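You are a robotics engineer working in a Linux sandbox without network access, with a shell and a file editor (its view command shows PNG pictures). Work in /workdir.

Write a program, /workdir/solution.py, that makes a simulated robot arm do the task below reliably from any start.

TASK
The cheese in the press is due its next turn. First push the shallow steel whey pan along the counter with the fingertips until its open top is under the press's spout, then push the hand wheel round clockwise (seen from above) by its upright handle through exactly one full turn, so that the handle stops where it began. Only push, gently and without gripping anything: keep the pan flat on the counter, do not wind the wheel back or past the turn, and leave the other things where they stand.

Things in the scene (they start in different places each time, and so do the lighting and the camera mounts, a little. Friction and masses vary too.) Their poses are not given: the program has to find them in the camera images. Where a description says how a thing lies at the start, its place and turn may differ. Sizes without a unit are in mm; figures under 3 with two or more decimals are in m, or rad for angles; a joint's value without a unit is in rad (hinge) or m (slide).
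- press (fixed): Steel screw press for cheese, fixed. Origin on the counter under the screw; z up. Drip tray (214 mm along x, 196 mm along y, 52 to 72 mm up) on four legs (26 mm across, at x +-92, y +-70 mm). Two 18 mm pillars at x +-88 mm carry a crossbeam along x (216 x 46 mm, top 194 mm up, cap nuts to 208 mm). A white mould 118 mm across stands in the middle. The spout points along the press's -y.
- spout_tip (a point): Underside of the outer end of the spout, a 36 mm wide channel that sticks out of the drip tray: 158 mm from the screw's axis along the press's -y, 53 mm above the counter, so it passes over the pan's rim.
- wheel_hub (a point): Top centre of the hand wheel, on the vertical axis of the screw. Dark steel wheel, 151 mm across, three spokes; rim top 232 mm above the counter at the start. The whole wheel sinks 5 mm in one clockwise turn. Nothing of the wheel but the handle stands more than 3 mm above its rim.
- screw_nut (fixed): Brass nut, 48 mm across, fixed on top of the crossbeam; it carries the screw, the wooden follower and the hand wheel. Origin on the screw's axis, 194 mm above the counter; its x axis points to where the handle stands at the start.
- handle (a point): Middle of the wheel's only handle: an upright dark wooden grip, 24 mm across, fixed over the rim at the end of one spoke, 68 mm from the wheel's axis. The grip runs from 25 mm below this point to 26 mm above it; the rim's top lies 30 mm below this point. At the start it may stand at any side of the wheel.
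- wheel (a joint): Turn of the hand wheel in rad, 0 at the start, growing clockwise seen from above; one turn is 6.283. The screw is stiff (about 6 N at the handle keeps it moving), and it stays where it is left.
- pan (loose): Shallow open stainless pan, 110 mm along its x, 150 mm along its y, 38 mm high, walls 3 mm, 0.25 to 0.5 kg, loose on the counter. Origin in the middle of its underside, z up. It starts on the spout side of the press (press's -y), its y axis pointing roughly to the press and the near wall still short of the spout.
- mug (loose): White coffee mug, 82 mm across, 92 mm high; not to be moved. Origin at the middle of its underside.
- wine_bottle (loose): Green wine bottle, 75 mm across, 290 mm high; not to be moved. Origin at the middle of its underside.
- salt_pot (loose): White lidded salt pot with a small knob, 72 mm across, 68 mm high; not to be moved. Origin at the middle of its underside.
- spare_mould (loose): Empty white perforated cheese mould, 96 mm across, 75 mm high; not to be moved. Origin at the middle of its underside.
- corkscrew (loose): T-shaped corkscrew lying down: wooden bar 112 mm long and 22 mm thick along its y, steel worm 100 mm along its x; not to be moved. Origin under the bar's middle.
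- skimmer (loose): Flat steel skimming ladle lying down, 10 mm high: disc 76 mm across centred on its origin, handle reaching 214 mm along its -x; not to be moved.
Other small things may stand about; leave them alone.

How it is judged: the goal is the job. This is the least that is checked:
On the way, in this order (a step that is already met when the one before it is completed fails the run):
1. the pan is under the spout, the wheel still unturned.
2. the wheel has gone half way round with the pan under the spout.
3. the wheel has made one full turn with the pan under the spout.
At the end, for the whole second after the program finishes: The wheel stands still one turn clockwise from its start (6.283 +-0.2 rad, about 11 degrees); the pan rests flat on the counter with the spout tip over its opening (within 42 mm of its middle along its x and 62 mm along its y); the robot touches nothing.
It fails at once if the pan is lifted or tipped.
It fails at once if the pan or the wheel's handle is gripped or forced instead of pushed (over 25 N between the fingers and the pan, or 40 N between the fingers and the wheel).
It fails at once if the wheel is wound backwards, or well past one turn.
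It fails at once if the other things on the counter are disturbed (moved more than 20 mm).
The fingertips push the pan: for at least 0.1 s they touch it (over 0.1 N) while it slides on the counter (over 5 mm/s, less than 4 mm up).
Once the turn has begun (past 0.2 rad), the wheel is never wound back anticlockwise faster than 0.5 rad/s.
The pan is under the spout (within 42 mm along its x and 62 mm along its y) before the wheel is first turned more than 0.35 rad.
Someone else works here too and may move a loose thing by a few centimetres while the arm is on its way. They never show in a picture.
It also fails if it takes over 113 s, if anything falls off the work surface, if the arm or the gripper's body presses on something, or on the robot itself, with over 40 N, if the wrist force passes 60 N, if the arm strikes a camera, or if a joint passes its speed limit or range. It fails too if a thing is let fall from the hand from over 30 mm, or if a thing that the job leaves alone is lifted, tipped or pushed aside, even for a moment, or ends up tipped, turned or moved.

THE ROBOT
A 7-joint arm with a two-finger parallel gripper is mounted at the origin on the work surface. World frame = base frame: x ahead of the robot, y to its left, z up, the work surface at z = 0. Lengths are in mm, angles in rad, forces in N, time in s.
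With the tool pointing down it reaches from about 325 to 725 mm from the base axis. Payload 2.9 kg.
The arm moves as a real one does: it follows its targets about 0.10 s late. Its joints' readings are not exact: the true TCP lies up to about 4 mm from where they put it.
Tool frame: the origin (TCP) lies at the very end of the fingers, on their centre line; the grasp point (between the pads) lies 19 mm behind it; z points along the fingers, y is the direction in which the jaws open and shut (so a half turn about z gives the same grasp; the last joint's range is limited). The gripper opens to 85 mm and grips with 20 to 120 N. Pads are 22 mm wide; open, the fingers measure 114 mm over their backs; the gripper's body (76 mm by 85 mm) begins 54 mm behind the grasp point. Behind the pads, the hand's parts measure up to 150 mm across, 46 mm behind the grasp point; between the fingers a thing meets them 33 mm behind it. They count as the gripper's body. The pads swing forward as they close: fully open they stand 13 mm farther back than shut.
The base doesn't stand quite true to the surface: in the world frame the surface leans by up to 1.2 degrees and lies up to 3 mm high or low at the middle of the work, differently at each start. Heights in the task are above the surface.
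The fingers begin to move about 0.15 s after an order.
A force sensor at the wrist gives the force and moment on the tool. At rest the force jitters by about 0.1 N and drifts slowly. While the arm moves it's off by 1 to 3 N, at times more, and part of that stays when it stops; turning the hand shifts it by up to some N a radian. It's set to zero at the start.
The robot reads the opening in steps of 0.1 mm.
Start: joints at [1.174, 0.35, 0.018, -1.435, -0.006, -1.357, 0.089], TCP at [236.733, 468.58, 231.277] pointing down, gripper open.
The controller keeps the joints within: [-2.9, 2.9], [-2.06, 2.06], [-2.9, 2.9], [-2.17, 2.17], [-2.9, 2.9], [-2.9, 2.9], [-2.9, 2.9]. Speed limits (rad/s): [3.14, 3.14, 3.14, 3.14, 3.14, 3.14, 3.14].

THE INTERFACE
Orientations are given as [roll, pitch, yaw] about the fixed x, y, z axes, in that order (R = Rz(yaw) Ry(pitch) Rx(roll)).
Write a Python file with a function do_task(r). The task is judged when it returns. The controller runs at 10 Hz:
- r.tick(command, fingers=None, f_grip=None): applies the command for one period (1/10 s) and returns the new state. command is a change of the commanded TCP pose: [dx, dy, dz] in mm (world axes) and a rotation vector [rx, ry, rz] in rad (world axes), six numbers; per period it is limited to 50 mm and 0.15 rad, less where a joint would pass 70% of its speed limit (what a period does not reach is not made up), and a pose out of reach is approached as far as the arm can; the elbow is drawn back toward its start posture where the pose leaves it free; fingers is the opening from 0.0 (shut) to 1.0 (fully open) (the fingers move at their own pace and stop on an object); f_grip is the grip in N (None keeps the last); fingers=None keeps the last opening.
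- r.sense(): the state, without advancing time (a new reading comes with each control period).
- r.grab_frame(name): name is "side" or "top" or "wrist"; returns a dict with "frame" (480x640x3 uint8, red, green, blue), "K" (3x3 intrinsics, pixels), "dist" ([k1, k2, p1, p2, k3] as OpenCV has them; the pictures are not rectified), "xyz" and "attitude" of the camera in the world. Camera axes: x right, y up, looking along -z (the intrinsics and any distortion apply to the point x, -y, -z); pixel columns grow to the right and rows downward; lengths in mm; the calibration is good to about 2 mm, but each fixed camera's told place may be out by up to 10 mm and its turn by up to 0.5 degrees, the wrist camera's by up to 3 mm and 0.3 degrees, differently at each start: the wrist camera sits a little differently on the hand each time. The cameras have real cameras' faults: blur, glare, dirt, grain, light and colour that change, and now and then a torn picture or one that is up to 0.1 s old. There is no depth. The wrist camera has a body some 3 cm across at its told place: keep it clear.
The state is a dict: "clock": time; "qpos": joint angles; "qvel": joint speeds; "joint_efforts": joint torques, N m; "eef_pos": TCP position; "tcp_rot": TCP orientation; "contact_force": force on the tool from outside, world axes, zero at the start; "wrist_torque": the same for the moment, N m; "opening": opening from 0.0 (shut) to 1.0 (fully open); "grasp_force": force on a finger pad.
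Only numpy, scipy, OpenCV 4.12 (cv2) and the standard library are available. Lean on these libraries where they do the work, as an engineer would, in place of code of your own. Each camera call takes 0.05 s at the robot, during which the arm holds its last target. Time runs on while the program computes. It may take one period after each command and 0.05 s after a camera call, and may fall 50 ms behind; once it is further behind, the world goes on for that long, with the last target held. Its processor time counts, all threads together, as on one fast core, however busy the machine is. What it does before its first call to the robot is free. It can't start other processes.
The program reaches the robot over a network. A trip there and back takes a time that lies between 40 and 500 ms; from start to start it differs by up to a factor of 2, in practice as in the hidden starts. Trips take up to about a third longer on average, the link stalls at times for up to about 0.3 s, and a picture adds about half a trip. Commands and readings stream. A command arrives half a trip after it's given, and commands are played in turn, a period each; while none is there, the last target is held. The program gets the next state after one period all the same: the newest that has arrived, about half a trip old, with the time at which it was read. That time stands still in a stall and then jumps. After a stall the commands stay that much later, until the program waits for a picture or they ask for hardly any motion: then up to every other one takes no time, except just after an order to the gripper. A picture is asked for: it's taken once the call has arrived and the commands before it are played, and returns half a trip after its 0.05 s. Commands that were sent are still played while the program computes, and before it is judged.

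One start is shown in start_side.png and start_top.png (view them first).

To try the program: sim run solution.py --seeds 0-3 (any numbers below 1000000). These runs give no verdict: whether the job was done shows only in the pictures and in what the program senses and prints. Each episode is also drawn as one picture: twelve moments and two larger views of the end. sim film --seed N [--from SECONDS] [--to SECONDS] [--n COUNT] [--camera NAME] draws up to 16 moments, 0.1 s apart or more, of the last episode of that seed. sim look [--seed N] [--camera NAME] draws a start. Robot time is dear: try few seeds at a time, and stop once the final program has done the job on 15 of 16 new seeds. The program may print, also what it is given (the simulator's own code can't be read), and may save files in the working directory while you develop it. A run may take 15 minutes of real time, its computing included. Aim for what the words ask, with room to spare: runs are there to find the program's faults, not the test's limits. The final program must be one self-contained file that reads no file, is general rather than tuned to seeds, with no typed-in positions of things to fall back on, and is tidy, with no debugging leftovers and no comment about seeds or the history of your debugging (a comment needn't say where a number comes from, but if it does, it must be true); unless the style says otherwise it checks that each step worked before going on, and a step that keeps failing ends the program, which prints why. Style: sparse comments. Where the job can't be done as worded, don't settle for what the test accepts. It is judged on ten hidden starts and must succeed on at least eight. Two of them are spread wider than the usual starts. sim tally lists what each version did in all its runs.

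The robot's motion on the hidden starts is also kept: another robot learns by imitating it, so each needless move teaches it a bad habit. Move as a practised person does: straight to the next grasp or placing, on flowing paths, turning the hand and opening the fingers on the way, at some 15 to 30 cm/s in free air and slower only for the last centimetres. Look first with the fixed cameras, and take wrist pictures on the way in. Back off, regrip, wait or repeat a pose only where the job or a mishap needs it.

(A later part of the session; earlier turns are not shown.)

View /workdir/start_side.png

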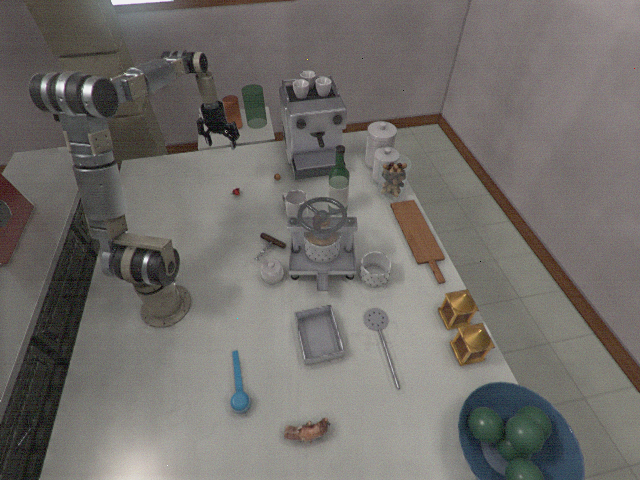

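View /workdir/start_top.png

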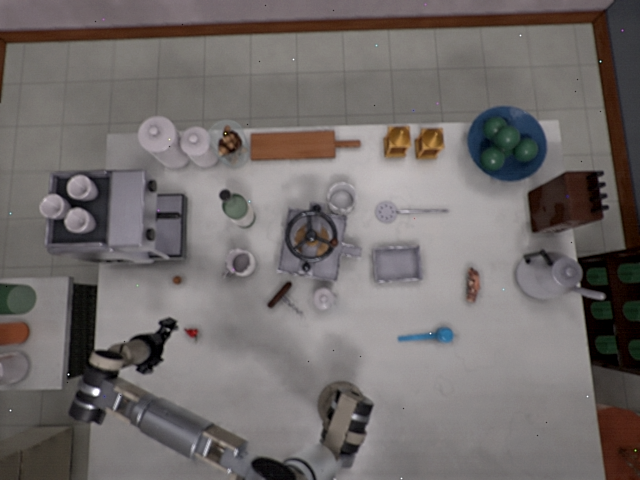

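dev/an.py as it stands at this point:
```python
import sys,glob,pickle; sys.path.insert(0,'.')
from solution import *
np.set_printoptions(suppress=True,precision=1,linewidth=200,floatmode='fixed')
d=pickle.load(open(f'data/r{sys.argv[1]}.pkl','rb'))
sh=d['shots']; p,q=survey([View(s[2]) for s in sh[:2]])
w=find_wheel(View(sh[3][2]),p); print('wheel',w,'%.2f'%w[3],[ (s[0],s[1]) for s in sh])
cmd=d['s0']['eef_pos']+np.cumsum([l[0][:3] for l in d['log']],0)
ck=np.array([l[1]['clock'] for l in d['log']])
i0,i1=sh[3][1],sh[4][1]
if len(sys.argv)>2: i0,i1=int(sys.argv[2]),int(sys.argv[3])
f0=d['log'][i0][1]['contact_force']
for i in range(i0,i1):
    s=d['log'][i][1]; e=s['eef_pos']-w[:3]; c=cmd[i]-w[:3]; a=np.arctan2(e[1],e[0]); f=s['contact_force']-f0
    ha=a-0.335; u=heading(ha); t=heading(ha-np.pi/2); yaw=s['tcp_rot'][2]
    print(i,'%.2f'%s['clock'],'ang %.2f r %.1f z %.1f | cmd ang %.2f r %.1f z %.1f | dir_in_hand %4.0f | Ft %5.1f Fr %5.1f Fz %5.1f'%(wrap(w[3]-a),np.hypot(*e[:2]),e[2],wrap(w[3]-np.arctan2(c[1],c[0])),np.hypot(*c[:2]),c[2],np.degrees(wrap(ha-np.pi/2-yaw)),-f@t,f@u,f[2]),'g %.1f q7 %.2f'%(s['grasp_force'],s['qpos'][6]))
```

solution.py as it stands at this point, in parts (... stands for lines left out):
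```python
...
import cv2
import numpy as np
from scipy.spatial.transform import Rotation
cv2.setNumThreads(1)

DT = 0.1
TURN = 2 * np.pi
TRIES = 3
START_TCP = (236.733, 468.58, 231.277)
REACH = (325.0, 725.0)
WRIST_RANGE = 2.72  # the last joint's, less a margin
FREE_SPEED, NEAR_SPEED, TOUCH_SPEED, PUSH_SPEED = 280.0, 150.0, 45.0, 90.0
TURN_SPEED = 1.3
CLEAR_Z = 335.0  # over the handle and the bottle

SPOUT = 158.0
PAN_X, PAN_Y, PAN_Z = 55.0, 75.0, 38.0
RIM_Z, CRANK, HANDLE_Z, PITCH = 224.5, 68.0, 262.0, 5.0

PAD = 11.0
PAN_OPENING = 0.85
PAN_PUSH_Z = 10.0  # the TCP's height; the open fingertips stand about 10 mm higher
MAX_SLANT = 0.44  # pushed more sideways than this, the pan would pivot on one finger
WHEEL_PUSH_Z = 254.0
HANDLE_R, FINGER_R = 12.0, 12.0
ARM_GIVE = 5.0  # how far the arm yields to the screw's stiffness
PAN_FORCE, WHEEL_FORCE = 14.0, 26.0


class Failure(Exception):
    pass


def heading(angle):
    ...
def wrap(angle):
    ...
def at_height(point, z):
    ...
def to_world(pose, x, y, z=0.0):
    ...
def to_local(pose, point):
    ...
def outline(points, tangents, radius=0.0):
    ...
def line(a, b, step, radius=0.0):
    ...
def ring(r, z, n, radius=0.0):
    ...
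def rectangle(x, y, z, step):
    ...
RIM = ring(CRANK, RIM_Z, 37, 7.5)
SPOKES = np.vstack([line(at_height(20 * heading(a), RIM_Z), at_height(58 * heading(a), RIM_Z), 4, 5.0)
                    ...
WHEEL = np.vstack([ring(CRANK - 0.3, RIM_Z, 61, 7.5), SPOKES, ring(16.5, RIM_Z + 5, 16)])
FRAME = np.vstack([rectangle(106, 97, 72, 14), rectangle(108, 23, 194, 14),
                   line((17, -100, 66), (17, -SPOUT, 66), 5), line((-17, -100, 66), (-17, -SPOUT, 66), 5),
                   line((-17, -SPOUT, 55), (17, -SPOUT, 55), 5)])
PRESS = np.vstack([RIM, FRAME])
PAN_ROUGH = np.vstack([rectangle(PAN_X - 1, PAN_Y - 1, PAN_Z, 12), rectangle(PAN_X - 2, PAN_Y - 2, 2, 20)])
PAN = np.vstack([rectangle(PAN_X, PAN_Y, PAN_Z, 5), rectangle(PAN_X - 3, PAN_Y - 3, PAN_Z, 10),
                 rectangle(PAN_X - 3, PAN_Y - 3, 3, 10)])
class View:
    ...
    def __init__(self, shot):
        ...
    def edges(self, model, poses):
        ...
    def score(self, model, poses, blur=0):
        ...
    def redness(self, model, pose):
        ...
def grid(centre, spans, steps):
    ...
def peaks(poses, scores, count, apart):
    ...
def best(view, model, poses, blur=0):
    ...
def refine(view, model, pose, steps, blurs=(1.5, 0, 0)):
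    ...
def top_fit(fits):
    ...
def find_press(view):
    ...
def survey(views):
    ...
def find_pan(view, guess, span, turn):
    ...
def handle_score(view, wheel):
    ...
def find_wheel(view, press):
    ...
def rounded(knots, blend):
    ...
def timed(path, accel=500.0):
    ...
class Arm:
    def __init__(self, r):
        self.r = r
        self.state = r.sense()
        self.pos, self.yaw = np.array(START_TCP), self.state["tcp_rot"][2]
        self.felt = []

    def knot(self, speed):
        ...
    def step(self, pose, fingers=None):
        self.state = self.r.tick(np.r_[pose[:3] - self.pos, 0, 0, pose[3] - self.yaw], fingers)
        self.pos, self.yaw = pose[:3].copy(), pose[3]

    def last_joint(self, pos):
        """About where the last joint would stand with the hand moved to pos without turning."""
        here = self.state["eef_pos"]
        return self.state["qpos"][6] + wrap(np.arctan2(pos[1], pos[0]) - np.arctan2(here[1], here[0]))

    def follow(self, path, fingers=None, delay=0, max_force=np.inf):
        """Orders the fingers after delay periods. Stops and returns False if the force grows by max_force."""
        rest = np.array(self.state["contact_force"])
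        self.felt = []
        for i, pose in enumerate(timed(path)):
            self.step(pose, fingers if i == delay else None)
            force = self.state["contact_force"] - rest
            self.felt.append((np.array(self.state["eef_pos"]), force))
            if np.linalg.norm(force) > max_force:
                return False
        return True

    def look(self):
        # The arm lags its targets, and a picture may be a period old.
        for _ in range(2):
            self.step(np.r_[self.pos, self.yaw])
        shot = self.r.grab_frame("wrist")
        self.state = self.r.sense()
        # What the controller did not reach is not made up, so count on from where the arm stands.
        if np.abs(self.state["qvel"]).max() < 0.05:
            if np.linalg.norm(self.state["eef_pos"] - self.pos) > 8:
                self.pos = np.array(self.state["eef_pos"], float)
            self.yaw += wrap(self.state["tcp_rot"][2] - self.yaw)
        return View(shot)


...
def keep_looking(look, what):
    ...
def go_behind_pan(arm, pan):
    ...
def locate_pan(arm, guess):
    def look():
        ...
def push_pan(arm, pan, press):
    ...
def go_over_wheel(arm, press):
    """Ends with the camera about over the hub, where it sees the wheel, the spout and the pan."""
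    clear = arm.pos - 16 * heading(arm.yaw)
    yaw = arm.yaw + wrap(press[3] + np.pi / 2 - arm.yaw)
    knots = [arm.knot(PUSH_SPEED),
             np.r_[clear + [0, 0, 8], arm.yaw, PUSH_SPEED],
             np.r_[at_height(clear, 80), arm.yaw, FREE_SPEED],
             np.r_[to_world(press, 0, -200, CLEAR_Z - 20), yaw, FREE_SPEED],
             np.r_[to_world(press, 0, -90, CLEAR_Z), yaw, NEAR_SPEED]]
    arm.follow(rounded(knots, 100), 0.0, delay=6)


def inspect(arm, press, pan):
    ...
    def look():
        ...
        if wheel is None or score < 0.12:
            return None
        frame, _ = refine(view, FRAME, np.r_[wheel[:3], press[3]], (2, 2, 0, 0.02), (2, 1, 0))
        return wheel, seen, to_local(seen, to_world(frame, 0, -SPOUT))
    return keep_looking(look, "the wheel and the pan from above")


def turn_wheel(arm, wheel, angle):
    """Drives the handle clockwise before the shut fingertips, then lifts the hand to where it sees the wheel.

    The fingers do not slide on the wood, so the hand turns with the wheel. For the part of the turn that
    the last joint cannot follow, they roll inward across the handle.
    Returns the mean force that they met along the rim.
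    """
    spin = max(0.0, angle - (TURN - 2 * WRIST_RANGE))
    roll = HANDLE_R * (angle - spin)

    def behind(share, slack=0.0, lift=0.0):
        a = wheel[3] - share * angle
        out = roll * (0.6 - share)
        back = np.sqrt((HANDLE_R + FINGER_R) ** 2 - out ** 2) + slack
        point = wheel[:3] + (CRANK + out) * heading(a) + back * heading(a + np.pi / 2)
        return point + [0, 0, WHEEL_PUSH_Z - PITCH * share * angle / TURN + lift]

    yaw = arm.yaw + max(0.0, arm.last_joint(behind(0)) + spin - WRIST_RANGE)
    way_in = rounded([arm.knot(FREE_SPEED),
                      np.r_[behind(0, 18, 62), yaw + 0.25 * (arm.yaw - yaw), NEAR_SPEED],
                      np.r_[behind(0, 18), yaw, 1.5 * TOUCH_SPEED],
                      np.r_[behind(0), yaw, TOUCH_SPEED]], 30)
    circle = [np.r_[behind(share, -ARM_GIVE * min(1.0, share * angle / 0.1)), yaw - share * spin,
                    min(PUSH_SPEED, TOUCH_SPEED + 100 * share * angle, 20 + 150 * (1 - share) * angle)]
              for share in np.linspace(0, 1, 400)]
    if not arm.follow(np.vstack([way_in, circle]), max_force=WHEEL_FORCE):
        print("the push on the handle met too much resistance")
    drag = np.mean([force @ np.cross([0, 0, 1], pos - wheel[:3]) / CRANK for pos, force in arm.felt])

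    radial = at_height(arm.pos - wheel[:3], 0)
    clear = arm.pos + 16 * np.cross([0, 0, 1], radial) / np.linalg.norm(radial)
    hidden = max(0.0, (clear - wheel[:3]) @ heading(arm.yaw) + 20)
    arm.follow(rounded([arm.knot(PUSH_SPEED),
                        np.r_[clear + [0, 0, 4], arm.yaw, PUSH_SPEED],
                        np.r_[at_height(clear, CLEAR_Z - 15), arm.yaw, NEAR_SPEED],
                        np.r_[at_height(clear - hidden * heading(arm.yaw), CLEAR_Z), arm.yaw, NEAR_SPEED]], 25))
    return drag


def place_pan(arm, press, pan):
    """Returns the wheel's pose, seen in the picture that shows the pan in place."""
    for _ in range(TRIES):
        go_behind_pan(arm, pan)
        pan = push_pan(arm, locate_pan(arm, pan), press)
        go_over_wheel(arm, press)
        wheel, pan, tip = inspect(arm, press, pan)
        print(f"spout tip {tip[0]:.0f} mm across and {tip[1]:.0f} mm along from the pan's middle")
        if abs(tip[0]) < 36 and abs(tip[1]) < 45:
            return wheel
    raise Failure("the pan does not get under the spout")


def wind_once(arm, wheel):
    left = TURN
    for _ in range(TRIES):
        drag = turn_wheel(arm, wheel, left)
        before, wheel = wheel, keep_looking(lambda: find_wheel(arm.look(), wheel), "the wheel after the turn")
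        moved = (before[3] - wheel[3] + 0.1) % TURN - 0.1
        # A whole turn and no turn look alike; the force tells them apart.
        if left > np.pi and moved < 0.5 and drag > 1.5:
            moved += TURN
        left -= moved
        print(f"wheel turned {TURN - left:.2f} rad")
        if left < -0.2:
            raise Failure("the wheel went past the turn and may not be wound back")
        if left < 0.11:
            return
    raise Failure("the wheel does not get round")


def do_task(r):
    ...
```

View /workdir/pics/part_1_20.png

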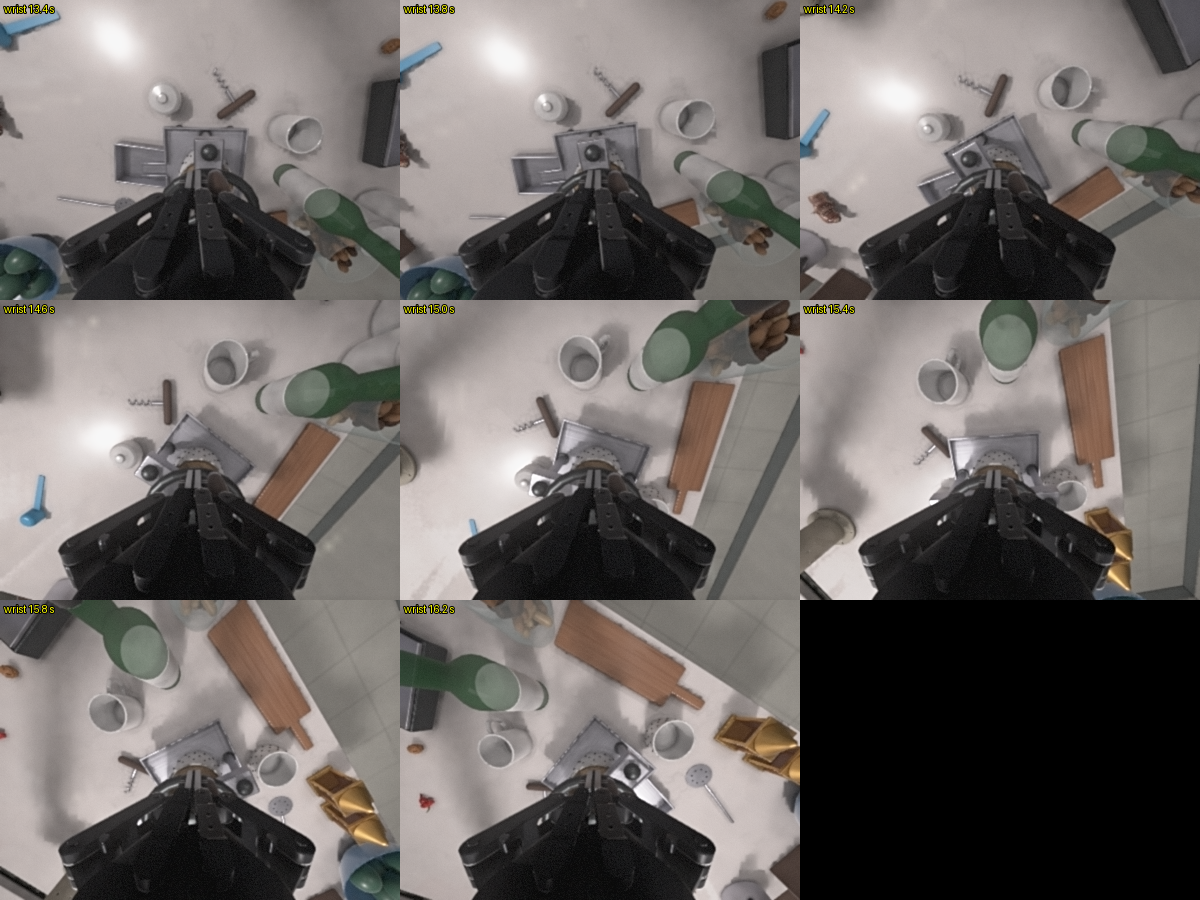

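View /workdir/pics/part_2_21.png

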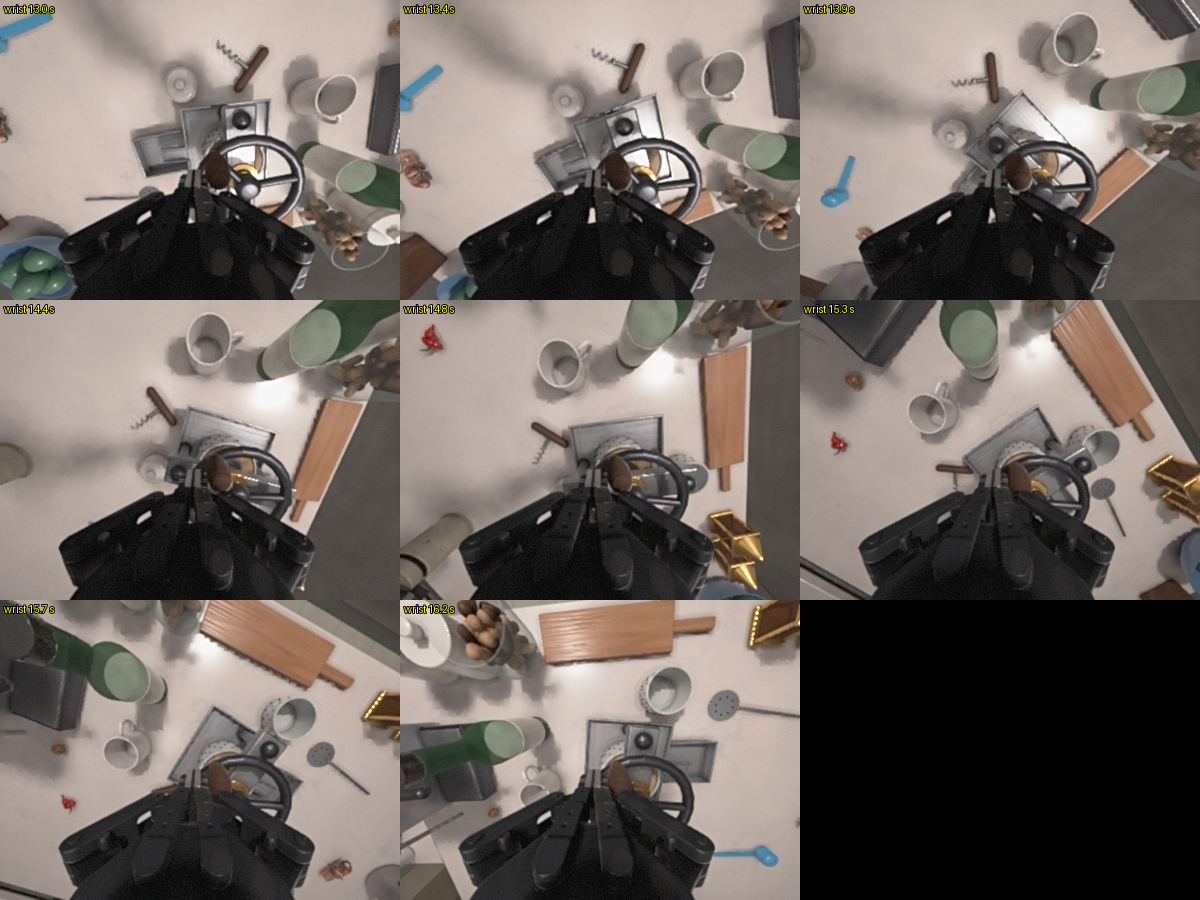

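```bash
cd /workdir; python3 - <<'E'
s=open('solution.py').read()
def rep(a,b):
    global s
    assert a in s,a
    s=s.replace(a,b)
rep("WRIST_RANGE = 2.72","WRIST_RANGE = 2.75")
rep("TURN_SPEED = 1.3","TURN_SPEED = 1.42")
rep("TRIES = 3\n","TRIES = 3\nLAG = 3  # periods from a command to the reading that shows it\n")
rep(s[s.index("WHEEL_PUSH_Z = "):s.index("PAN_FORCE, WHEEL")],'''WHEEL_PUSH_Z = 256.0
NOTCH = 18.0  # narrower than the handle, which rests against the edges of both pads
HANDLE_GAP = PAD + np.sqrt(12.0 ** 2 - (NOTCH / 2) ** 2)
MAX_SKEW = 0.42  # between the hand and the handle's way
''')
rep("14.0, 26.0","14.0, 24.0")
rep("arm.follow(rounded(knots, 100), 0.0, delay=6)","arm.follow(rounded(knots, 100), NOTCH / 85, delay=6)")
rep(s[s.index("    def follow("):s.index("    def look(self)")],'''    def follow(self, path, fingers=None, delay=0, max_force=np.inf, until=None):
        """Orders the fingers after delay periods. Returns False, early, if the force grows by max_force."""
        rest = np.array(self.state["contact_force"])
        for i, pose in enumerate(timed(path)):
            self.step(pose, fingers if i == delay else None)
            if np.linalg.norm(self.state["contact_force"] - rest) > max_force:
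                return False
            if until and until():
                break
        return True

''')
rep("        self.felt = []\n","        self.sent = [self.pos] * LAG\n")
rep('''pose[:3].copy(), pose[3]
''','''pose[:3].copy(), pose[3]
        self.sent = self.sent[-LAG:] + [self.pos]

    def expected(self):
        """Where the TCP will come to rest once the commands under way are played."""
        return self.state["eef_pos"] + self.sent[-1] - self.sent[0]
''')
rep(s[s.index('def turn_wheel'):s.index("def place_pan")],'''def behind_handle(wheel, turned, slack=0.0, lift=0.0):
    a = wheel[3] - turned
    point = wheel[:3] + CRANK * heading(a) + (HANDLE_GAP + slack) * heading(a + np.pi / 2)
    return point + [0, 0, WHEEL_PUSH_Z - PITCH * turned / TURN + lift]


def stroke_yaws(arm, wheel, start, end):
    """The hand's yaw at both ends of a stroke. Either side of the fingers may face the handle."""
    skew = min(MAX_SKEW, (end - start) / 2)
    wanted = wheel[3] - np.pi / 2 - np.array([start + skew, end - skew])
    wanted += np.pi * round((arm.yaw - wanted[0]) / np.pi)
    centre = arm.yaw + np.array([arm.last_joint(behind_handle(wheel, a)) for a in (start, end)])
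    options = [wanted + k * np.pi for k in (-1, 0, 1)]
    yaws = min(options, key=lambda y: 30 * max(0, np.abs(y - centre).max() - WRIST_RANGE) + abs(y[0] - arm.yaw))
    return np.clip(yaws, centre - WRIST_RANGE, centre + WRIST_RANGE)


def stroke(arm, wheel, start, end):
    """Comes in behind the handle and pushes it on until the fingers, which yield, have got to the end.

    Returns whether they did, and the forces that they met along the rim.
    """
    first, last = stroke_yaws(arm, wheel, start, end)
    if start == 0:
        way_in = [(behind_handle(wheel, 0, 18, 60), first + 0.15 * (arm.yaw - first), NEAR_SPEED)]
    else:
        way_in = [(behind_handle(wheel, start, 18, 3), arm.yaw, PUSH_SPEED),
                  (behind_handle(wheel, start, 34, 22), arm.yaw + 0.25 * (first - arm.yaw), PUSH_SPEED),
                  (behind_handle(wheel, start, 34, 22), arm.yaw + 0.75 * (first - arm.yaw), PUSH_SPEED)]
    way_in += [(behind_handle(wheel, start, 18), first, 1.5 * TOUCH_SPEED),
               (behind_handle(wheel, start), first, TOUCH_SPEED)]
    way_in = rounded([arm.knot(FREE_SPEED if start == 0 else PUSH_SPEED)] + [np.r_[knot] for knot in way_in], 30)
    arc = [np.r_[behind_handle(wheel, a), np.interp(a, (start, end), (first, last)),
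                 min(PUSH_SPEED, TOUCH_SPEED + 150 * (a - start), 22 + 200 * max(0.0, end - a))]
           for a in np.linspace(start, end + 0.25, 200)]
    goal, drags = behind_handle(wheel, end) - wheel[:3], []

    def arrived():
        here, soon = arm.state["eef_pos"] - wheel[:3], arm.expected() - wheel[:3]
        if here[2] > WHEEL_PUSH_Z + 8:
            return False
        drags.append(arm.state["contact_force"] @ np.cross([0, 0, 1], here) / np.hypot(*here[:2]))
        short = wrap(np.arctan2(soon[1], soon[0]) - np.arctan2(goal[1], goal[0]))
        return -0.5 < short < 0.01

    return arm.follow(np.vstack([way_in, arc]), max_force=WHEEL_FORCE, until=arrived), drags


def leave_handle(arm, wheel):
    """Backs off and rises to where the camera sees the wheel past the fingers."""
    radial = at_height(arm.pos - wheel[:3], 0)
    clear = arm.pos + 20 * np.cross([0, 0, 1], radial) / np.linalg.norm(radial)
    hidden = max(0.0, (clear - wheel[:3]) @ heading(arm.yaw) + 20)
    arm.follow(rounded([arm.knot(PUSH_SPEED),
                        np.r_[clear + [0, 0, 3], arm.yaw, PUSH_SPEED],
                        np.r_[at_height(clear, CLEAR_Z - 15), arm.yaw, NEAR_SPEED],
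                        np.r_[at_height(clear - hidden * heading(arm.yaw), CLEAR_Z), arm.yaw, NEAR_SPEED]], 25))


def turn_wheel(arm, wheel, angle):
    """Returns whether the fingers felt the screw's drag over more than half a turn.

    The hand has to turn with the handle and its last joint cannot make a whole turn, so that takes two strokes.
    """
    marks = np.linspace(0, angle, 3 if angle > 3.3 else 2)
    drags = []
    for start, end in zip(marks, marks[1:]):
        finished, felt = stroke(arm, wheel, start, end)
        drags += felt
        if not finished:
            print("the push on the handle met too much resistance")
            break
    leave_handle(arm, wheel)
    return start > 0 and np.mean(drags) > 1.5


''')
rep("drag = turn_wheel(arm, wheel, left)","went_far = turn_wheel(arm, wheel, left)")
rep("if left > np.pi and moved < 0.5 and drag > 1.5:","if moved < 0.5 and went_far:")
open('solution.py','w').write(s)
E
cat > dev/an.py <<'E'
import sys,glob,pickle; sys.path.insert(0,'.')
from solution import *
np.set_printoptions(suppress=True,precision=1,linewidth=200,floatmode='fixed')
d=pickle.load(open(f'data/r{sys.argv[1]}.pkl','rb'))
sh=d['shots']; p,q=survey([View(s[2]) for s in sh[:2]])
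w=find_wheel(View(sh[3][2]),p); print('wheel',w,'%.2f'%w[3],[ (s[0],s[1]) for s in sh])
cmd=np.array(START_TCP)+np.cumsum([l[0][:3] for l in d['log']],0)
i0,i1=sh[3][1],sh[4][1]
for i in range(i0+6,i1-8,int(sys.argv[2])):
    s=d['log'][i][1]; e=s['eef_pos']-w[:3]; c=cmd[i]-w[:3]; a=np.arctan2(e[1],e[0]); f=s['contact_force']
    ha=a-0.27; u=heading(ha); t=heading(ha-np.pi/2); yaw=s['tcp_rot'][2]
    print(i,'%.2f'%s['clock'],'ang %5.2f r %.1f z %.1f | cmd %5.2f r %.1f | dir %4.0f | Ft %5.1f Fr %5.1f Fz %5.1f'%(wrap(w[3]-ha),np.hypot(*e[:2]),e[2],wrap(w[3]+.27-np.arctan2(c[1],c[0])),np.hypot(*c[:2]),np.degrees(wrap(ha-np.pi/2-yaw)),-f@t,f@u,f[2]),'g %.1f op %.1f q7 %.2f'%(s['grasp_force'],85*s['opening'],s['qpos'][6]))
E
cat solution.py dev/rec.py > dev/try.py; sim run dev/try.py --seeds 20-22;  for k in 3241_13218 3624_13116 3196_12930; do python3 dev/an.py $k 2; done
```

```text
seed 20: ran (28.88 s, 0.23 s of it while the program computed)
  peaks (forces smoothed over 0.04 s; joint_speed as a share of its limit): {'wrist_N': 19.86, 'joint_speed': 0.71}
  printed:
    spout tip -10 mm across and 13 mm along from the pan's middle
    the push on the handle met too much resistance
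    wheel turned 3.51 rad
    wheel turned 6.33 rad
    done
    rec 3241_13218
seed 21: ran (27.62 s, 0.53 s of it while the program computed)
  peaks (forces smoothed over 0.04 s; joint_speed as a share of its limit): {'wrist_N': 19.03, 'joint_speed': 0.62}
  printed:
    spout tip -10 mm across and 7 mm along from the pan's middle
    the push on the handle met too much resistance
    wheel turned 4.00 rad
    wheel turned 6.29 rad
    done
    rec 3624_13116
seed 22: ran (25.77 s, 0.54 s of it while the program computed)
  peaks (forces smoothed over 0.04 s; joint_speed as a share of its limit): {'wrist_N': 13.13, 'joint_speed': 0.57}
  printed:
    spout tip 1 mm across and -9 mm along from the pan's middle
    wheel turned 6.28 rad
    done
    rec 3196_12930
seed 20 drawn, picture: /workdir/pics/film_29_20.png
seed 21 drawn, picture: /workdir/pics/film_29_21.png
seed 22 drawn, picture: /workdir/pics/film_29_22.png
3 run
wheel [612.1  61.9   0.0   2.8] 2.82 [('top', 0), ('side', 0), ('wrist', 46), ('wrist', 98), ('wrist', 195), ('wrist', 255)]
104 11.93 ang -0.97 r 70.7 z 324.0 | cmd -0.34 r 73.6 | dir   62 | Ft  -1.2 Fr  -1.3 Fz  -1.4 g 0.0 op 18.0 q7 -1.03
106 12.13 ang -0.43 r 68.9 z 315.2 | cmd -0.23 r 77.3 | dir   40 | Ft  -0.3 Fr  -1.4 Fz   0.0 g 0.0 op 18.0 q7 -0.83
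108 12.34 ang -0.18 r 74.7 z 293.4 | cmd -0.22 r 76.9 | dir   30 | Ft   0.9 Fr  -0.9 Fz  -0.2 g 0.0 op 18.0 q7 -0.71
110 12.53 ang -0.18 r 76.0 z 274.9 | cmd -0.15 r 74.4 | dir   33 | Ft   0.1 Fr  -0.3 Fz  -1.4 g 0.0 op 18.0 q7 -0.68
112 12.73 ang -0.25 r 76.1 z 262.7 | cmd -0.02 r 70.9 | dir   39 | Ft   1.5 Fr  -1.1 Fz  -0.6 g 0.0 op 18.0 q7 -0.65
114 12.93 ang -0.08 r 74.0 z 255.7 | cmd  0.13 r 70.6 | dir   28 | Ft   3.2 Fr   0.8 Fz   3.6 g 2.4 op 18.0 q7 -0.64
116 13.14 ang  0.01 r 73.7 z 255.2 | cmd  0.34 r 70.6 | dir   28 | Ft   5.8 Fr   7.5 Fz   5.6 g 4.6 op 18.0 q7 -0.55
118 13.34 ang  0.22 r 72.6 z 254.9 | cmd  0.58 r 70.6 | dir   23 | Ft   6.8 Fr   6.1 Fz   4.9 g 4.5 op 18.0 q7 -0.39
120 13.54 ang  0.48 r 71.4 z 254.6 | cmd  0.83 r 70.6 | dir   18 | Ft   4.4 Fr   0.9 Fz   4.4 g 3.3 op 18.0 q7 -0.20
122 13.74 ang  0.73 r 70.4 z 254.4 | cmd  1.07 r 70.6 | dir   14 | Ft   4.7 Fr  -1.9 Fz   3.6 g 2.8 op 18.0 q7 -0.01
124 13.94 ang  0.97 r 69.5 z 254.1 | cmd  1.31 r 70.6 | dir   11 | Ft   3.8 Fr  -1.7 Fz   2.5 g 2.4 op 18.0 q7 0.18
126 14.12 ang  1.19 r 73.8 z 252.6 | cmd  1.55 r 70.6 | dir    7 | Ft   2.9 Fr  -4.5 Fz  -1.5 g 4.4 op 18.0 q7 0.35
128 14.34 ang  1.44 r 72.9 z 252.5 | cmd  1.80 r 70.6 | dir    4 | Ft   2.5 Fr  -2.4 Fz   1.6 g 3.4 op 18.0 q7 0.53
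130 14.53 ang  1.66 r 72.3 z 252.4 | cmd  2.04 r 70.6 | dir    1 | Ft   3.1 Fr  -5.0 Fz   0.5 g 4.2 op 18.0 q7 0.69
132 14.74 ang  1.90 r 71.6 z 252.4 | cmd  2.28 r 70.6 | dir   -2 | Ft   1.2 Fr  -6.3 Fz   3.8 g 4.8 op 18.0 q7 0.86
134 14.93 ang  2.12 r 70.9 z 252.4 | cmd  2.52 r 70.6 | dir   -5 | Ft   2.2 Fr  -8.3 Fz   2.8 g 5.4 op 18.0 q7 1.02
136 15.12 ang  2.32 r 70.5 z 252.4 | cmd  2.77 r 70.6 | dir   -7 | Ft   1.1 Fr -12.5 Fz   4.9 g 6.4 op 18.0 q7 1.17
138 15.34 ang  2.52 r 70.3 z 252.4 | cmd  2.97 r 70.6 | dir   -7 | Ft   1.2 Fr -11.8 Fz   7.7 g 6.9 op 18.0 q7 1.33
140 15.54 ang  2.71 r 69.6 z 252.4 | cmd  3.08 r 70.6 | dir   -9 | Ft   2.4 Fr  -8.7 Fz   5.3 g 6.1 op 18.0 q7 1.47
142 15.73 ang  2.84 r 68.8 z 252.5 | cmd -3.13 r 70.6 | dir  -11 | Ft   1.7 Fr  -1.6 Fz   4.3 g 4.1 op 18.0 q7 1.55
144 15.94 ang  2.90 r 68.8 z 252.3 | cmd -3.07 r 70.6 | dir  -12 | Ft   2.2 Fr  -3.9 Fz   9.8 g 4.9 op 18.0 q7 1.60
146 16.13 ang  2.95 r 68.3 z 250.7 | cmd -3.00 r 70.6 | dir  -14 | Ft   2.3 Fr  -4.5 Fz  10.0 g 5.2 op 18.0 q7 1.61
148 16.33 ang  3.01 r 67.5 z 250.7 | cmd -2.94 r 70.6 | dir  -17 | Ft   2.1 Fr  -5.0 Fz  10.6 g 5.2 op 18.0 q7 1.61
150 16.53 ang  3.07 r 66.7 z 250.7 | cmd -2.94 r 70.5 | dir  -21 | Ft   2.1 Fr  -4.2 Fz  10.7 g 5.3 op 18.0 q7 1.61
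152 16.73 ang  3.11 r 66.1 z 250.6 | cmd  3.12 r 72.3 | dir  -23 | Ft   1.4 Fr  -5.6 Fz   8.9 g 4.8 op 18.0 q7 1.61
154 16.93 ang  3.09 r 69.6 z 252.0 | cmd  2.91 r 77.9 | dir  -22 | Ft  -4.7 Fr   4.7 Fz   0.5 g 0.0 op 18.0 q7 1.62
156 17.14 ang  3.00 r 75.9 z 257.9 | cmd  2.80 r 82.8 | dir  -20 | Ft  -4.2 Fr   3.0 Fz   0.1 g 0.0 op 18.0 q7 1.58
158 17.32 ang  2.84 r 81.2 z 265.2 | cmd  2.77 r 85.1 | dir  -23 | Ft  -4.8 Fr   3.8 Fz   0.2 g 0.0 op 18.0 q7 1.40
160 17.53 ang  2.77 r 84.6 z 271.6 | cmd  2.75 r 86.0 | dir  -36 | Ft  -3.8 Fr   3.5 Fz   0.9 g 0.0 op 18.0 q7 1.12
162 17.74 ang  2.75 r 85.9 z 273.7 | cmd  2.75 r 86.2 | dir  -52 | Ft  -3.7 Fr   3.8 Fz   0.1 g 0.0 op 18.0 q7 0.84
164 17.94 ang  2.75 r 87.6 z 273.5 | cmd  2.76 r 85.6 | dir  -68 | Ft  -2.2 Fr   4.0 Fz   0.1 g 0.0 op 18.0 q7 0.57
166 18.13 ang  2.76 r 86.8 z 269.9 | cmd  2.78 r 84.1 | dir  -84 | Ft  -2.2 Fr   2.4 Fz   1.2 g 0.0 op 18.0 q7 0.31
168 18.33 ang  2.78 r 85.5 z 267.2 | cmd  2.84 r 80.7 | dir -101 | Ft  -0.8 Fr   3.4 Fz  -0.1 g 0.0 op 18.0 q7 0.03
170 18.54 ang  2.83 r 82.7 z 260.4 | cmd  2.95 r 76.0 | dir -120 | Ft   0.8 Fr   2.0 Fz   1.1 g 0.0 op 18.0 q7 -0.25
172 18.74 ang  2.92 r 78.2 z 252.0 | cmd  3.09 r 71.8 | dir -139 | Ft  -0.0 Fr   0.4 Fz  -0.6 g 0.0 op 18.0 q7 -0.48
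174 18.93 ang  3.08 r 74.2 z 249.5 | cmd -3.07 r 70.6 | dir -152 | Ft   0.8 Fr   1.7 Fz  -0.7 g 0.0 op 18.0 q7 -0.57
176 19.14 ang  3.14 r 73.5 z 251.0 | cmd -2.88 r 70.6 | dir -154 | Ft   4.7 Fr   9.7 Fz  -4.4 g 4.5 op 18.0 q7 -0.56
178 19.33 ang -3.10 r 74.1 z 251.1 | cmd -2.79 r 70.6 | dir -151 | Ft   8.9 Fr  18.7 Fz  -5.0 g 8.4 op 18.0 q7 -0.48
180 19.53 ang -2.81 r 73.4 z 251.4 | cmd -2.98 r 72.3 | dir -160 | Ft   4.7 Fr   4.8 Fz  -1.3 g 2.3 op 18.0 q7 -0.37
182 19.73 ang -2.87 r 71.2 z 258.4 | cmd -3.04 r 73.3 | dir -155 | Ft   1.4 Fr   1.4 Fz   0.1 g 0.0 op 18.0 q7 -0.35
184 19.94 ang -3.08 r 71.5 z 274.3 | cmd -3.04 r 73.1 | dir -144 | Ft   1.6 Fr   2.8 Fz   0.5 g 0.0 op 18.0 q7 -0.35
186 20.12 ang -3.11 r 71.4 z 294.5 | cmd -2.90 r 63.6 | dir -142 | Ft   0.4 Fr   1.4 Fz  -0.6 g 0.0 op 18.0 q7 -0.35
wheel [587.2 116.4  -2.2   3.7] 3.70 [('top', 0), ('side', 0), ('wrist', 44), ('wrist', 96), ('wrist', 189), ('wrist', 240)]
102 11.94 ang -0.30 r 77.7 z 309.3 | cmd -0.23 r 77.3 | dir   46 | Ft  -1.3 Fr  -0.4 Fz   1.4 g 0.0 op 18.0 q7 -1.45
104 12.15 ang -0.21 r 72.7 z 283.8 | cmd -0.19 r 76.1 | dir   36 | Ft  -1.0 Fr   0.0 Fz   0.7 g 0.0 op 18.0 q7 -1.49
106 12.34 ang -0.21 r 75.3 z 266.5 | cmd -0.08 r 72.4 | dir   36 | Ft  -0.8 Fr  -0.1 Fz   0.5 g 0.0 op 18.0 q7 -1.50
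108 12.55 ang -0.17 r 78.3 z 256.5 | cmd  0.05 r 70.6 | dir   34 | Ft  -0.3 Fr   0.1 Fz   0.7 g 0.0 op 18.0 q7 -1.50
110 12.74 ang -0.07 r 73.8 z 256.5 | cmd  0.22 r 70.6 | dir   29 | Ft   2.9 Fr  -1.9 Fz  -0.8 g 1.1 op 18.0 q7 -1.48
112 12.95 ang  0.05 r 74.3 z 256.7 | cmd  0.46 r 70.6 | dir   28 | Ft   4.5 Fr   1.4 Fz   0.8 g 2.7 op 18.0 q7 -1.36
114 13.15 ang  0.26 r 73.6 z 256.6 | cmd  0.70 r 70.6 | dir   25 | Ft   5.2 Fr  -0.0 Fz  -0.6 g 2.6 op 18.0 q7 -1.17
116 13.34 ang  0.49 r 72.6 z 256.3 | cmd  0.95 r 70.6 | dir   22 | Ft   5.5 Fr   2.6 Fz  -0.7 g 3.5 op 18.0 q7 -0.98
118 13.55 ang  0.74 r 72.6 z 256.5 | cmd  1.19 r 70.6 | dir   18 | Ft   6.8 Fr   1.5 Fz  -1.0 g 2.6 op 18.0 q7 -0.77
120 13.75 ang  0.99 r 71.2 z 256.1 | cmd  1.43 r 70.6 | dir   14 | Ft   6.6 Fr   2.1 Fz  -1.5 g 3.2 op 18.0 q7 -0.57
122 13.94 ang  1.24 r 70.1 z 255.6 | cmd  1.67 r 70.6 | dir    9 | Ft   5.1 Fr  -0.2 Fz  -2.2 g 2.3 op 18.0 q7 -0.38
124 14.15 ang  1.53 r 70.4 z 255.5 | cmd  1.92 r 70.6 | dir    4 | Ft   5.2 Fr  -1.1 Fz   1.6 g 2.2 op 18.0 q7 -0.18
126 14.34 ang  1.76 r 70.3 z 255.2 | cmd  2.16 r 70.6 | dir    1 | Ft   7.2 Fr  -1.4 Fz  -0.8 g 2.9 op 18.0 q7 0.01
128 14.55 ang  2.01 r 69.6 z 254.8 | cmd  2.40 r 70.6 | dir   -3 | Ft   7.2 Fr  -3.7 Fz   0.6 g 3.8 op 18.0 q7 0.19
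130 14.75 ang  2.26 r 68.4 z 254.9 | cmd  2.65 r 70.6 | dir   -7 | Ft   6.7 Fr  -8.3 Fz  -0.5 g 4.8 op 18.0 q7 0.36
132 14.94 ang  2.49 r 67.6 z 254.8 | cmd  2.88 r 70.6 | dir  -11 | Ft   7.5 Fr  -7.9 Fz   0.4 g 5.5 op 18.0 q7 0.52
134 15.15 ang  2.73 r 67.1 z 254.4 | cmd  3.03 r 70.6 | dir  -14 | Ft   6.9 Fr -11.9 Fz   1.2 g 6.6 op 18.0 q7 0.69
136 15.35 ang  2.91 r 66.6 z 254.1 | cmd  3.12 r 70.6 | dir  -17 | Ft   6.3 Fr -13.0 Fz  -0.4 g 6.8 op 18.0 q7 0.81
138 15.54 ang  3.01 r 66.4 z 254.0 | cmd -3.10 r 70.6 | dir  -18 | Ft   5.0 Fr -13.5 Fz   0.3 g 7.1 op 18.0 q7 0.88
140 15.75 ang  3.07 r 66.2 z 254.0 | cmd -3.10 r 71.0 | dir  -20 | Ft   4.8 Fr -15.3 Fz   2.0 g 7.9 op 18.0 q7 0.91
142 15.94 ang  3.12 r 65.7 z 253.9 | cmd  2.98 r 75.3 | dir  -22 | Ft   4.4 Fr -18.3 Fz   2.5 g 8.3 op 18.0 q7 0.91
144 16.15 ang  3.08 r 68.4 z 254.4 | cmd  2.84 r 81.1 | dir  -20 | Ft   0.3 Fr  -0.8 Fz  -0.6 g 0.0 op 18.0 q7 0.92
146 16.34 ang  2.81 r 87.0 z 260.6 | cmd  2.78 r 84.3 | dir  -15 | Ft   0.4 Fr   1.5 Fz  -0.2 g 0.0 op 18.0 q7 0.79
148 16.54 ang  2.75 r 90.7 z 268.8 | cmd  2.76 r 85.7 | dir  -27 | Ft  -0.9 Fr  -1.0 Fz  -0.5 g 0.0 op 18.0 q7 0.55
150 16.75 ang  2.71 r 93.8 z 272.9 | cmd  2.75 r 86.2 | dir  -42 | Ft   0.0 Fr  -1.7 Fz   1.2 g 0.0 op 18.0 q7 0.27
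152 16.95 ang  2.70 r 94.5 z 274.3 | cmd  2.75 r 86.0 | dir  -58 | Ft  -0.3 Fr  -0.6 Fz   0.2 g 0.0 op 18.0 q7 0.01
154 17.14 ang  2.70 r 94.4 z 274.3 | cmd  2.77 r 84.9 | dir  -73 | Ft  -0.8 Fr   0.5 Fz   1.6 g 0.0 op 18.0 q7 -0.25
156 17.35 ang  2.70 r 92.7 z 272.6 | cmd  2.81 r 82.5 | dir  -90 | Ft   0.4 Fr  -0.1 Fz  -0.3 g 0.0 op 18.0 q7 -0.53
158 17.55 ang  2.72 r 90.7 z 268.2 | cmd  2.90 r 78.2 | dir -107 | Ft  -0.5 Fr   0.4 Fz   0.7 g 0.0 op 18.0 q7 -0.80
160 17.74 ang  2.78 r 86.3 z 261.0 | cmd  3.02 r 73.4 | dir -125 | Ft   0.2 Fr   0.6 Fz   1.0 g 0.0 op 18.0 q7 -1.06
162 17.95 ang  2.93 r 76.7 z 258.5 | cmd -3.13 r 70.6 | dir -143 | Ft   0.1 Fr  -0.7 Fz   1.8 g 0.0 op 18.0 q7 -1.24
164 18.15 ang  3.08 r 71.5 z 255.2 | cmd -2.97 r 70.6 | dir -152 | Ft   3.3 Fr  -2.8 Fz   1.4 g 1.3 op 18.0 q7 -1.27
166 18.35 ang -3.13 r 76.1 z 254.2 | cmd -2.75 r 70.6 | dir -153 | Ft   6.4 Fr   0.1 Fz   1.8 g 2.4 op 18.0 q7 -1.22
168 18.55 ang -2.95 r 75.8 z 254.0 | cmd -2.51 r 70.6 | dir -154 | Ft   6.3 Fr   1.6 Fz   2.8 g 2.5 op 18.0 q7 -1.10
170 18.75 ang -2.76 r 75.4 z 254.0 | cmd -2.27 r 70.6 | dir -156 | Ft   6.7 Fr   3.3 Fz   2.0 g 3.4 op 18.0 q7 -0.97
172 18.95 ang -2.53 r 74.2 z 254.1 | cmd -2.18 r 70.6 | dir -159 | Ft   7.6 Fr  13.0 Fz  -1.1 g 6.8 op 18.0 q7 -0.83
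174 19.14 ang -2.31 r 73.5 z 254.0 | cmd -2.37 r 72.2 | dir -164 | Ft   4.6 Fr   4.0 Fz  -0.4 g 3.2 op 18.0 q7 -0.72
176 19.35 ang -2.32 r 73.3 z 255.0 | cmd -2.43 r 73.3 | dir -162 | Ft   2.7 Fr   3.0 Fz  -2.8 g 1.9 op 18.0 q7 -0.70
178 19.54 ang -2.41 r 72.1 z 269.3 | cmd -2.43 r 73.4 | dir -156 | Ft   0.3 Fr  -0.5 Fz   0.4 g 0.0 op 18.0 q7 -0.68
180 19.75 ang -2.50 r 72.4 z 291.0 | cmd -2.33 r 68.0 | dir -151 | Ft   1.1 Fr   0.9 Fz   0.1 g 0.0 op 18.0 q7 -0.68
wheel [468.4 103.2  -4.5   2.2] 2.19 [('top', 0), ('side', 0), ('wrist', 44), ('wrist', 96), ('wrist', 219)]
102 12.39 ang -2.04 r 66.5 z 335.4 | cmd -1.01 r 44.1 | dir   77 | Ft   0.8 Fr   0.6 Fz  -0.7 g 0.0 op 18.0 q7 -1.11
104 12.59 ang -1.52 r 44.7 z 330.2 | cmd -0.44 r 59.8 | dir   63 | Ft  -0.2 Fr  -0.2 Fz   0.7 g 0.0 op 18.0 q7 -0.77
106 12.79 ang -0.75 r 46.6 z 325.0 | cmd -0.24 r 75.5 | dir   34 | Ft  -0.2 Fr   0.1 Fz   0.5 g 0.0 op 18.0 q7 -0.42
108 12.99 ang -0.34 r 64.6 z 314.9 | cmd -0.23 r 77.3 | dir   26 | Ft  -1.2 Fr   1.8 Fz   1.3 g 0.0 op 18.0 q7 -0.09
110 13.19 ang -0.22 r 75.0 z 294.1 | cmd -0.20 r 76.1 | dir   29 | Ft  -0.9 Fr   1.0 Fz  -0.4 g 0.0 op 18.0 q7 0.11
112 13.38 ang -0.21 r 75.0 z 276.8 | cmd -0.08 r 72.4 | dir   33 | Ft   0.2 Fr   1.4 Fz  -0.1 g 0.0 op 18.0 q7 0.19
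114 13.57 ang -0.16 r 74.0 z 262.1 | cmd  0.05 r 70.6 | dir   33 | Ft  -0.0 Fr   0.5 Fz  -0.5 g 0.0 op 18.0 q7 0.23
116 13.79 ang -0.07 r 72.3 z 254.7 | cmd  0.22 r 70.6 | dir   28 | Ft   4.8 Fr   6.5 Fz   2.2 g 3.9 op 18.0 q7 0.24
118 13.99 ang  0.08 r 71.4 z 254.5 | cmd  0.46 r 70.6 | dir   24 | Ft   5.3 Fr   1.6 Fz   2.3 g 3.1 op 18.0 q7 0.33
120 14.19 ang  0.28 r 70.6 z 254.2 | cmd  0.70 r 70.6 | dir   21 | Ft   6.6 Fr   1.2 Fz   2.0 g 2.9 op 18.0 q7 0.48
122 14.38 ang  0.51 r 69.8 z 253.8 | cmd  0.95 r 70.6 | dir   17 | Ft   6.3 Fr  -0.7 Fz   0.2 g 2.4 op 18.0 q7 0.65
124 14.59 ang  0.76 r 70.5 z 253.3 | cmd  1.19 r 70.6 | dir   13 | Ft   6.0 Fr   0.6 Fz  -0.3 g 2.2 op 18.0 q7 0.82
126 14.79 ang  1.00 r 72.7 z 253.0 | cmd  1.43 r 70.6 | dir   10 | Ft   6.4 Fr   1.6 Fz  -0.3 g 2.0 op 18.0 q7 0.98
128 14.99 ang  1.22 r 73.8 z 252.9 | cmd  1.67 r 70.6 | dir    8 | Ft   8.1 Fr   1.4 Fz   0.2 g 3.4 op 18.0 q7 1.14
130 15.18 ang  1.43 r 73.3 z 252.6 | cmd  1.92 r 70.6 | dir    5 | Ft   7.0 Fr   0.9 Fz   0.3 g 3.3 op 18.0 q7 1.28
132 15.39 ang  1.67 r 72.2 z 252.4 | cmd  2.16 r 70.6 | dir    2 | Ft   7.4 Fr  -2.0 Fz   0.9 g 3.7 op 18.0 q7 1.43
134 15.59 ang  1.90 r 71.0 z 252.1 | cmd  2.40 r 70.6 | dir   -1 | Ft   7.6 Fr  -2.8 Fz   0.9 g 4.0 op 18.0 q7 1.57
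136 15.79 ang  2.13 r 70.0 z 251.9 | cmd  2.64 r 70.6 | dir   -4 | Ft   8.8 Fr  -3.5 Fz   0.9 g 4.0 op 18.0 q7 1.71
138 15.98 ang  2.35 r 68.7 z 252.3 | cmd  2.88 r 70.6 | dir   -7 | Ft   8.5 Fr  -4.4 Fz  -4.3 g 4.3 op 18.0 q7 1.85
140 16.19 ang  2.59 r 67.9 z 252.0 | cmd  3.03 r 70.6 | dir  -10 | Ft   7.5 Fr  -8.7 Fz   4.9 g 5.4 op 18.0 q7 1.99
142 16.39 ang  2.79 r 67.0 z 252.0 | cmd  3.12 r 70.6 | dir  -13 | Ft   8.4 Fr  -6.9 Fz   5.4 g 5.2 op 18.0 q7 2.12
144 16.59 ang  2.92 r 66.4 z 252.0 | cmd -3.10 r 70.6 | dir  -15 | Ft   8.9 Fr  -7.4 Fz   5.6 g 4.8 op 18.0 q7 2.20
146 16.79 ang  3.01 r 65.8 z 252.0 | cmd -3.03 r 70.6 | dir  -17 | Ft   8.8 Fr  -8.9 Fz   5.6 g 5.4 op 18.0 q7 2.24
148 16.99 ang  3.05 r 65.3 z 252.0 | cmd -3.04 r 70.8 | dir  -19 | Ft   8.3 Fr  -8.6 Fz   5.5 g 5.8 op 18.0 q7 2.24
150 17.18 ang  3.11 r 64.5 z 252.0 | cmd  3.03 r 74.1 | dir  -22 | Ft   7.3 Fr -10.1 Fz   5.3 g 5.9 op 18.0 q7 2.24
152 17.39 ang  3.09 r 65.9 z 252.3 | cmd  2.86 r 80.1 | dir  -21 | Ft   2.7 Fr  -4.6 Fz  -1.7 g 1.4 op 18.0 q7 2.25
154 17.59 ang  2.98 r 77.8 z 257.4 | cmd  2.79 r 83.8 | dir  -18 | Ft   1.5 Fr   0.8 Fz  -0.3 g 0.0 op 18.0 q7 2.20
156 17.79 ang  2.85 r 83.1 z 265.7 | cmd  2.76 r 85.5 | dir  -25 | Ft   2.0 Fr   1.6 Fz   1.6 g 0.0 op 18.0 q7 1.99
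158 17.99 ang  2.80 r 85.8 z 270.3 | cmd  2.75 r 86.1 | dir  -38 | Ft   1.5 Fr  -0.6 Fz  -1.2 g 0.0 op 18.0 q7 1.72
160 18.19 ang  2.78 r 87.4 z 270.0 | cmd  2.75 r 86.0 | dir  -54 | Ft   0.7 Fr  -1.1 Fz   0.0 g 0.0 op 18.0 q7 1.45
162 18.38 ang  2.76 r 89.6 z 272.3 | cmd  2.77 r 85.2 | dir  -68 | Ft   3.2 Fr   0.3 Fz  -1.2 g 0.0 op 18.0 q7 1.19
164 18.57 ang  2.77 r 89.0 z 272.2 | cmd  2.80 r 83.0 | dir  -84 | Ft   1.9 Fr   0.0 Fz   1.8 g 0.0 op 18.0 q7 0.94
166 18.78 ang  2.79 r 87.3 z 269.3 | cmd  2.88 r 78.9 | dir -102 | Ft   2.3 Fr   0.5 Fz   1.9 g 0.0 op 18.0 q7 0.65
168 18.99 ang  2.84 r 84.3 z 262.2 | cmd  3.00 r 74.1 | dir -122 | Ft  -0.1 Fr  -0.9 Fz   1.6 g 0.0 op 18.0 q7 0.36
170 19.18 ang  2.93 r 80.2 z 254.4 | cmd  3.14 r 70.7 | dir -139 | Ft   0.4 Fr   0.4 Fz   1.0 g 0.0 op 18.0 q7 0.15
172 19.38 ang  3.07 r 76.8 z 251.7 | cmd -3.00 r 70.6 | dir -152 | Ft   0.3 Fr  -1.1 Fz  -0.6 g 0.0 op 18.0 q7 0.06
174 19.59 ang -3.11 r 74.6 z 252.8 | cmd -2.78 r 70.6 | dir -155 | Ft   6.6 Fr   3.6 Fz  -3.6 g 4.0 op 18.0 q7 0.08
176 19.78 ang -2.95 r 74.0 z 252.8 | cmd -2.54 r 70.6 | dir -158 | Ft   6.5 Fr   1.3 Fz  -3.6 g 2.9 op 18.0 q7 0.17
178 19.99 ang -2.72 r 73.3 z 252.9 | cmd -2.30 r 70.6 | dir -161 | Ft   5.4 Fr   0.7 Fz  -3.4 g 2.3 op 18.0 q7 0.32
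180 20.19 ang -2.48 r 74.1 z 253.5 | cmd -2.06 r 70.6 | dir -164 | Ft   5.3 Fr   0.6 Fz  -1.8 g 2.0 op 18.0 q7 0.48
182 20.38 ang -2.28 r 74.1 z 253.5 | cmd -1.82 r 70.6 | dir -166 | Ft   7.4 Fr  -0.1 Fz  -0.9 g 3.4 op 18.0 q7 0.66
184 20.59 ang -2.03 r 73.9 z 253.4 | cmd -1.58 r 70.6 | dir -169 | Ft   6.9 Fr  -3.6 Fz  -2.1 g 3.3 op 18.0 q7 0.85
186 20.78 ang -1.82 r 73.5 z 253.7 | cmd -1.33 r 70.6 | dir -171 | Ft   6.6 Fr  -4.3 Fz  -1.6 g 3.7 op 18.0 q7 1.04
188 20.99 ang -1.60 r 73.4 z 254.0 | cmd -1.09 r 70.6 | dir -173 | Ft   6.3 Fr  -4.6 Fz  -1.8 g 3.8 op 18.0 q7 1.26
190 21.18 ang -1.38 r 73.0 z 253.7 | cmd -0.85 r 70.6 | dir -176 | Ft   7.0 Fr  -2.3 Fz   0.2 g 2.9 op 18.0 q7 1.46
192 21.38 ang -1.17 r 71.9 z 253.4 | cmd -0.61 r 70.6 | dir -178 | Ft   7.4 Fr  -3.0 Fz   0.9 g 3.0 op 18.0 q7 1.68
194 21.59 ang -0.93 r 70.7 z 253.0 | cmd -0.37 r 70.6 | dir  179 | Ft   7.5 Fr  -0.8 Fz   0.2 g 3.5 op 18.0 q7 1.91
196 21.78 ang -0.71 r 69.9 z 252.5 | cmd -0.17 r 70.6 | dir  176 | Ft   7.6 Fr  -3.8 Fz   2.4 g 3.2 op 18.0 q7 2.11
198 21.99 ang -0.46 r 68.3 z 251.8 | cmd -0.05 r 70.6 | dir  172 | Ft   6.7 Fr   2.1 Fz   3.5 g 5.0 op 18.0 q7 2.32
200 22.19 ang -0.27 r 67.2 z 251.3 | cmd  0.02 r 70.6 | dir  168 | Ft   6.1 Fr   1.2 Fz   1.4 g 4.0 op 18.0 q7 2.46
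202 22.38 ang -0.16 r 66.5 z 251.1 | cmd  0.08 r 70.6 | dir  165 | Ft   5.8 Fr  -1.8 Fz   1.4 g 3.2 op 18.0 q7 2.53
204 22.59 ang -0.09 r 65.5 z 251.0 | cmd  0.14 r 70.6 | dir  162 | Ft   6.3 Fr  -1.9 Fz   0.3 g 3.2 op 18.0 q7 2.56
206 22.79 ang -0.03 r 64.4 z 250.9 | cmd  0.01 r 71.2 | dir  159 | Ft   5.8 Fr  -2.2 Fz   0.0 g 3.3 op 18.0 q7 2.56
208 22.99 ang -0.00 r 63.9 z 251.0 | cmd -0.12 r 73.1 | dir  157 | Ft   2.3 Fr  -2.6 Fz  -1.5 g 2.3 op 18.0 q7 2.56
210 23.19 ang -0.06 r 68.8 z 256.6 | cmd -0.14 r 73.4 | dir  160 | Ft  -1.1 Fr  -2.5 Fz  -1.7 g 0.9 op 18.0 q7 2.55
```

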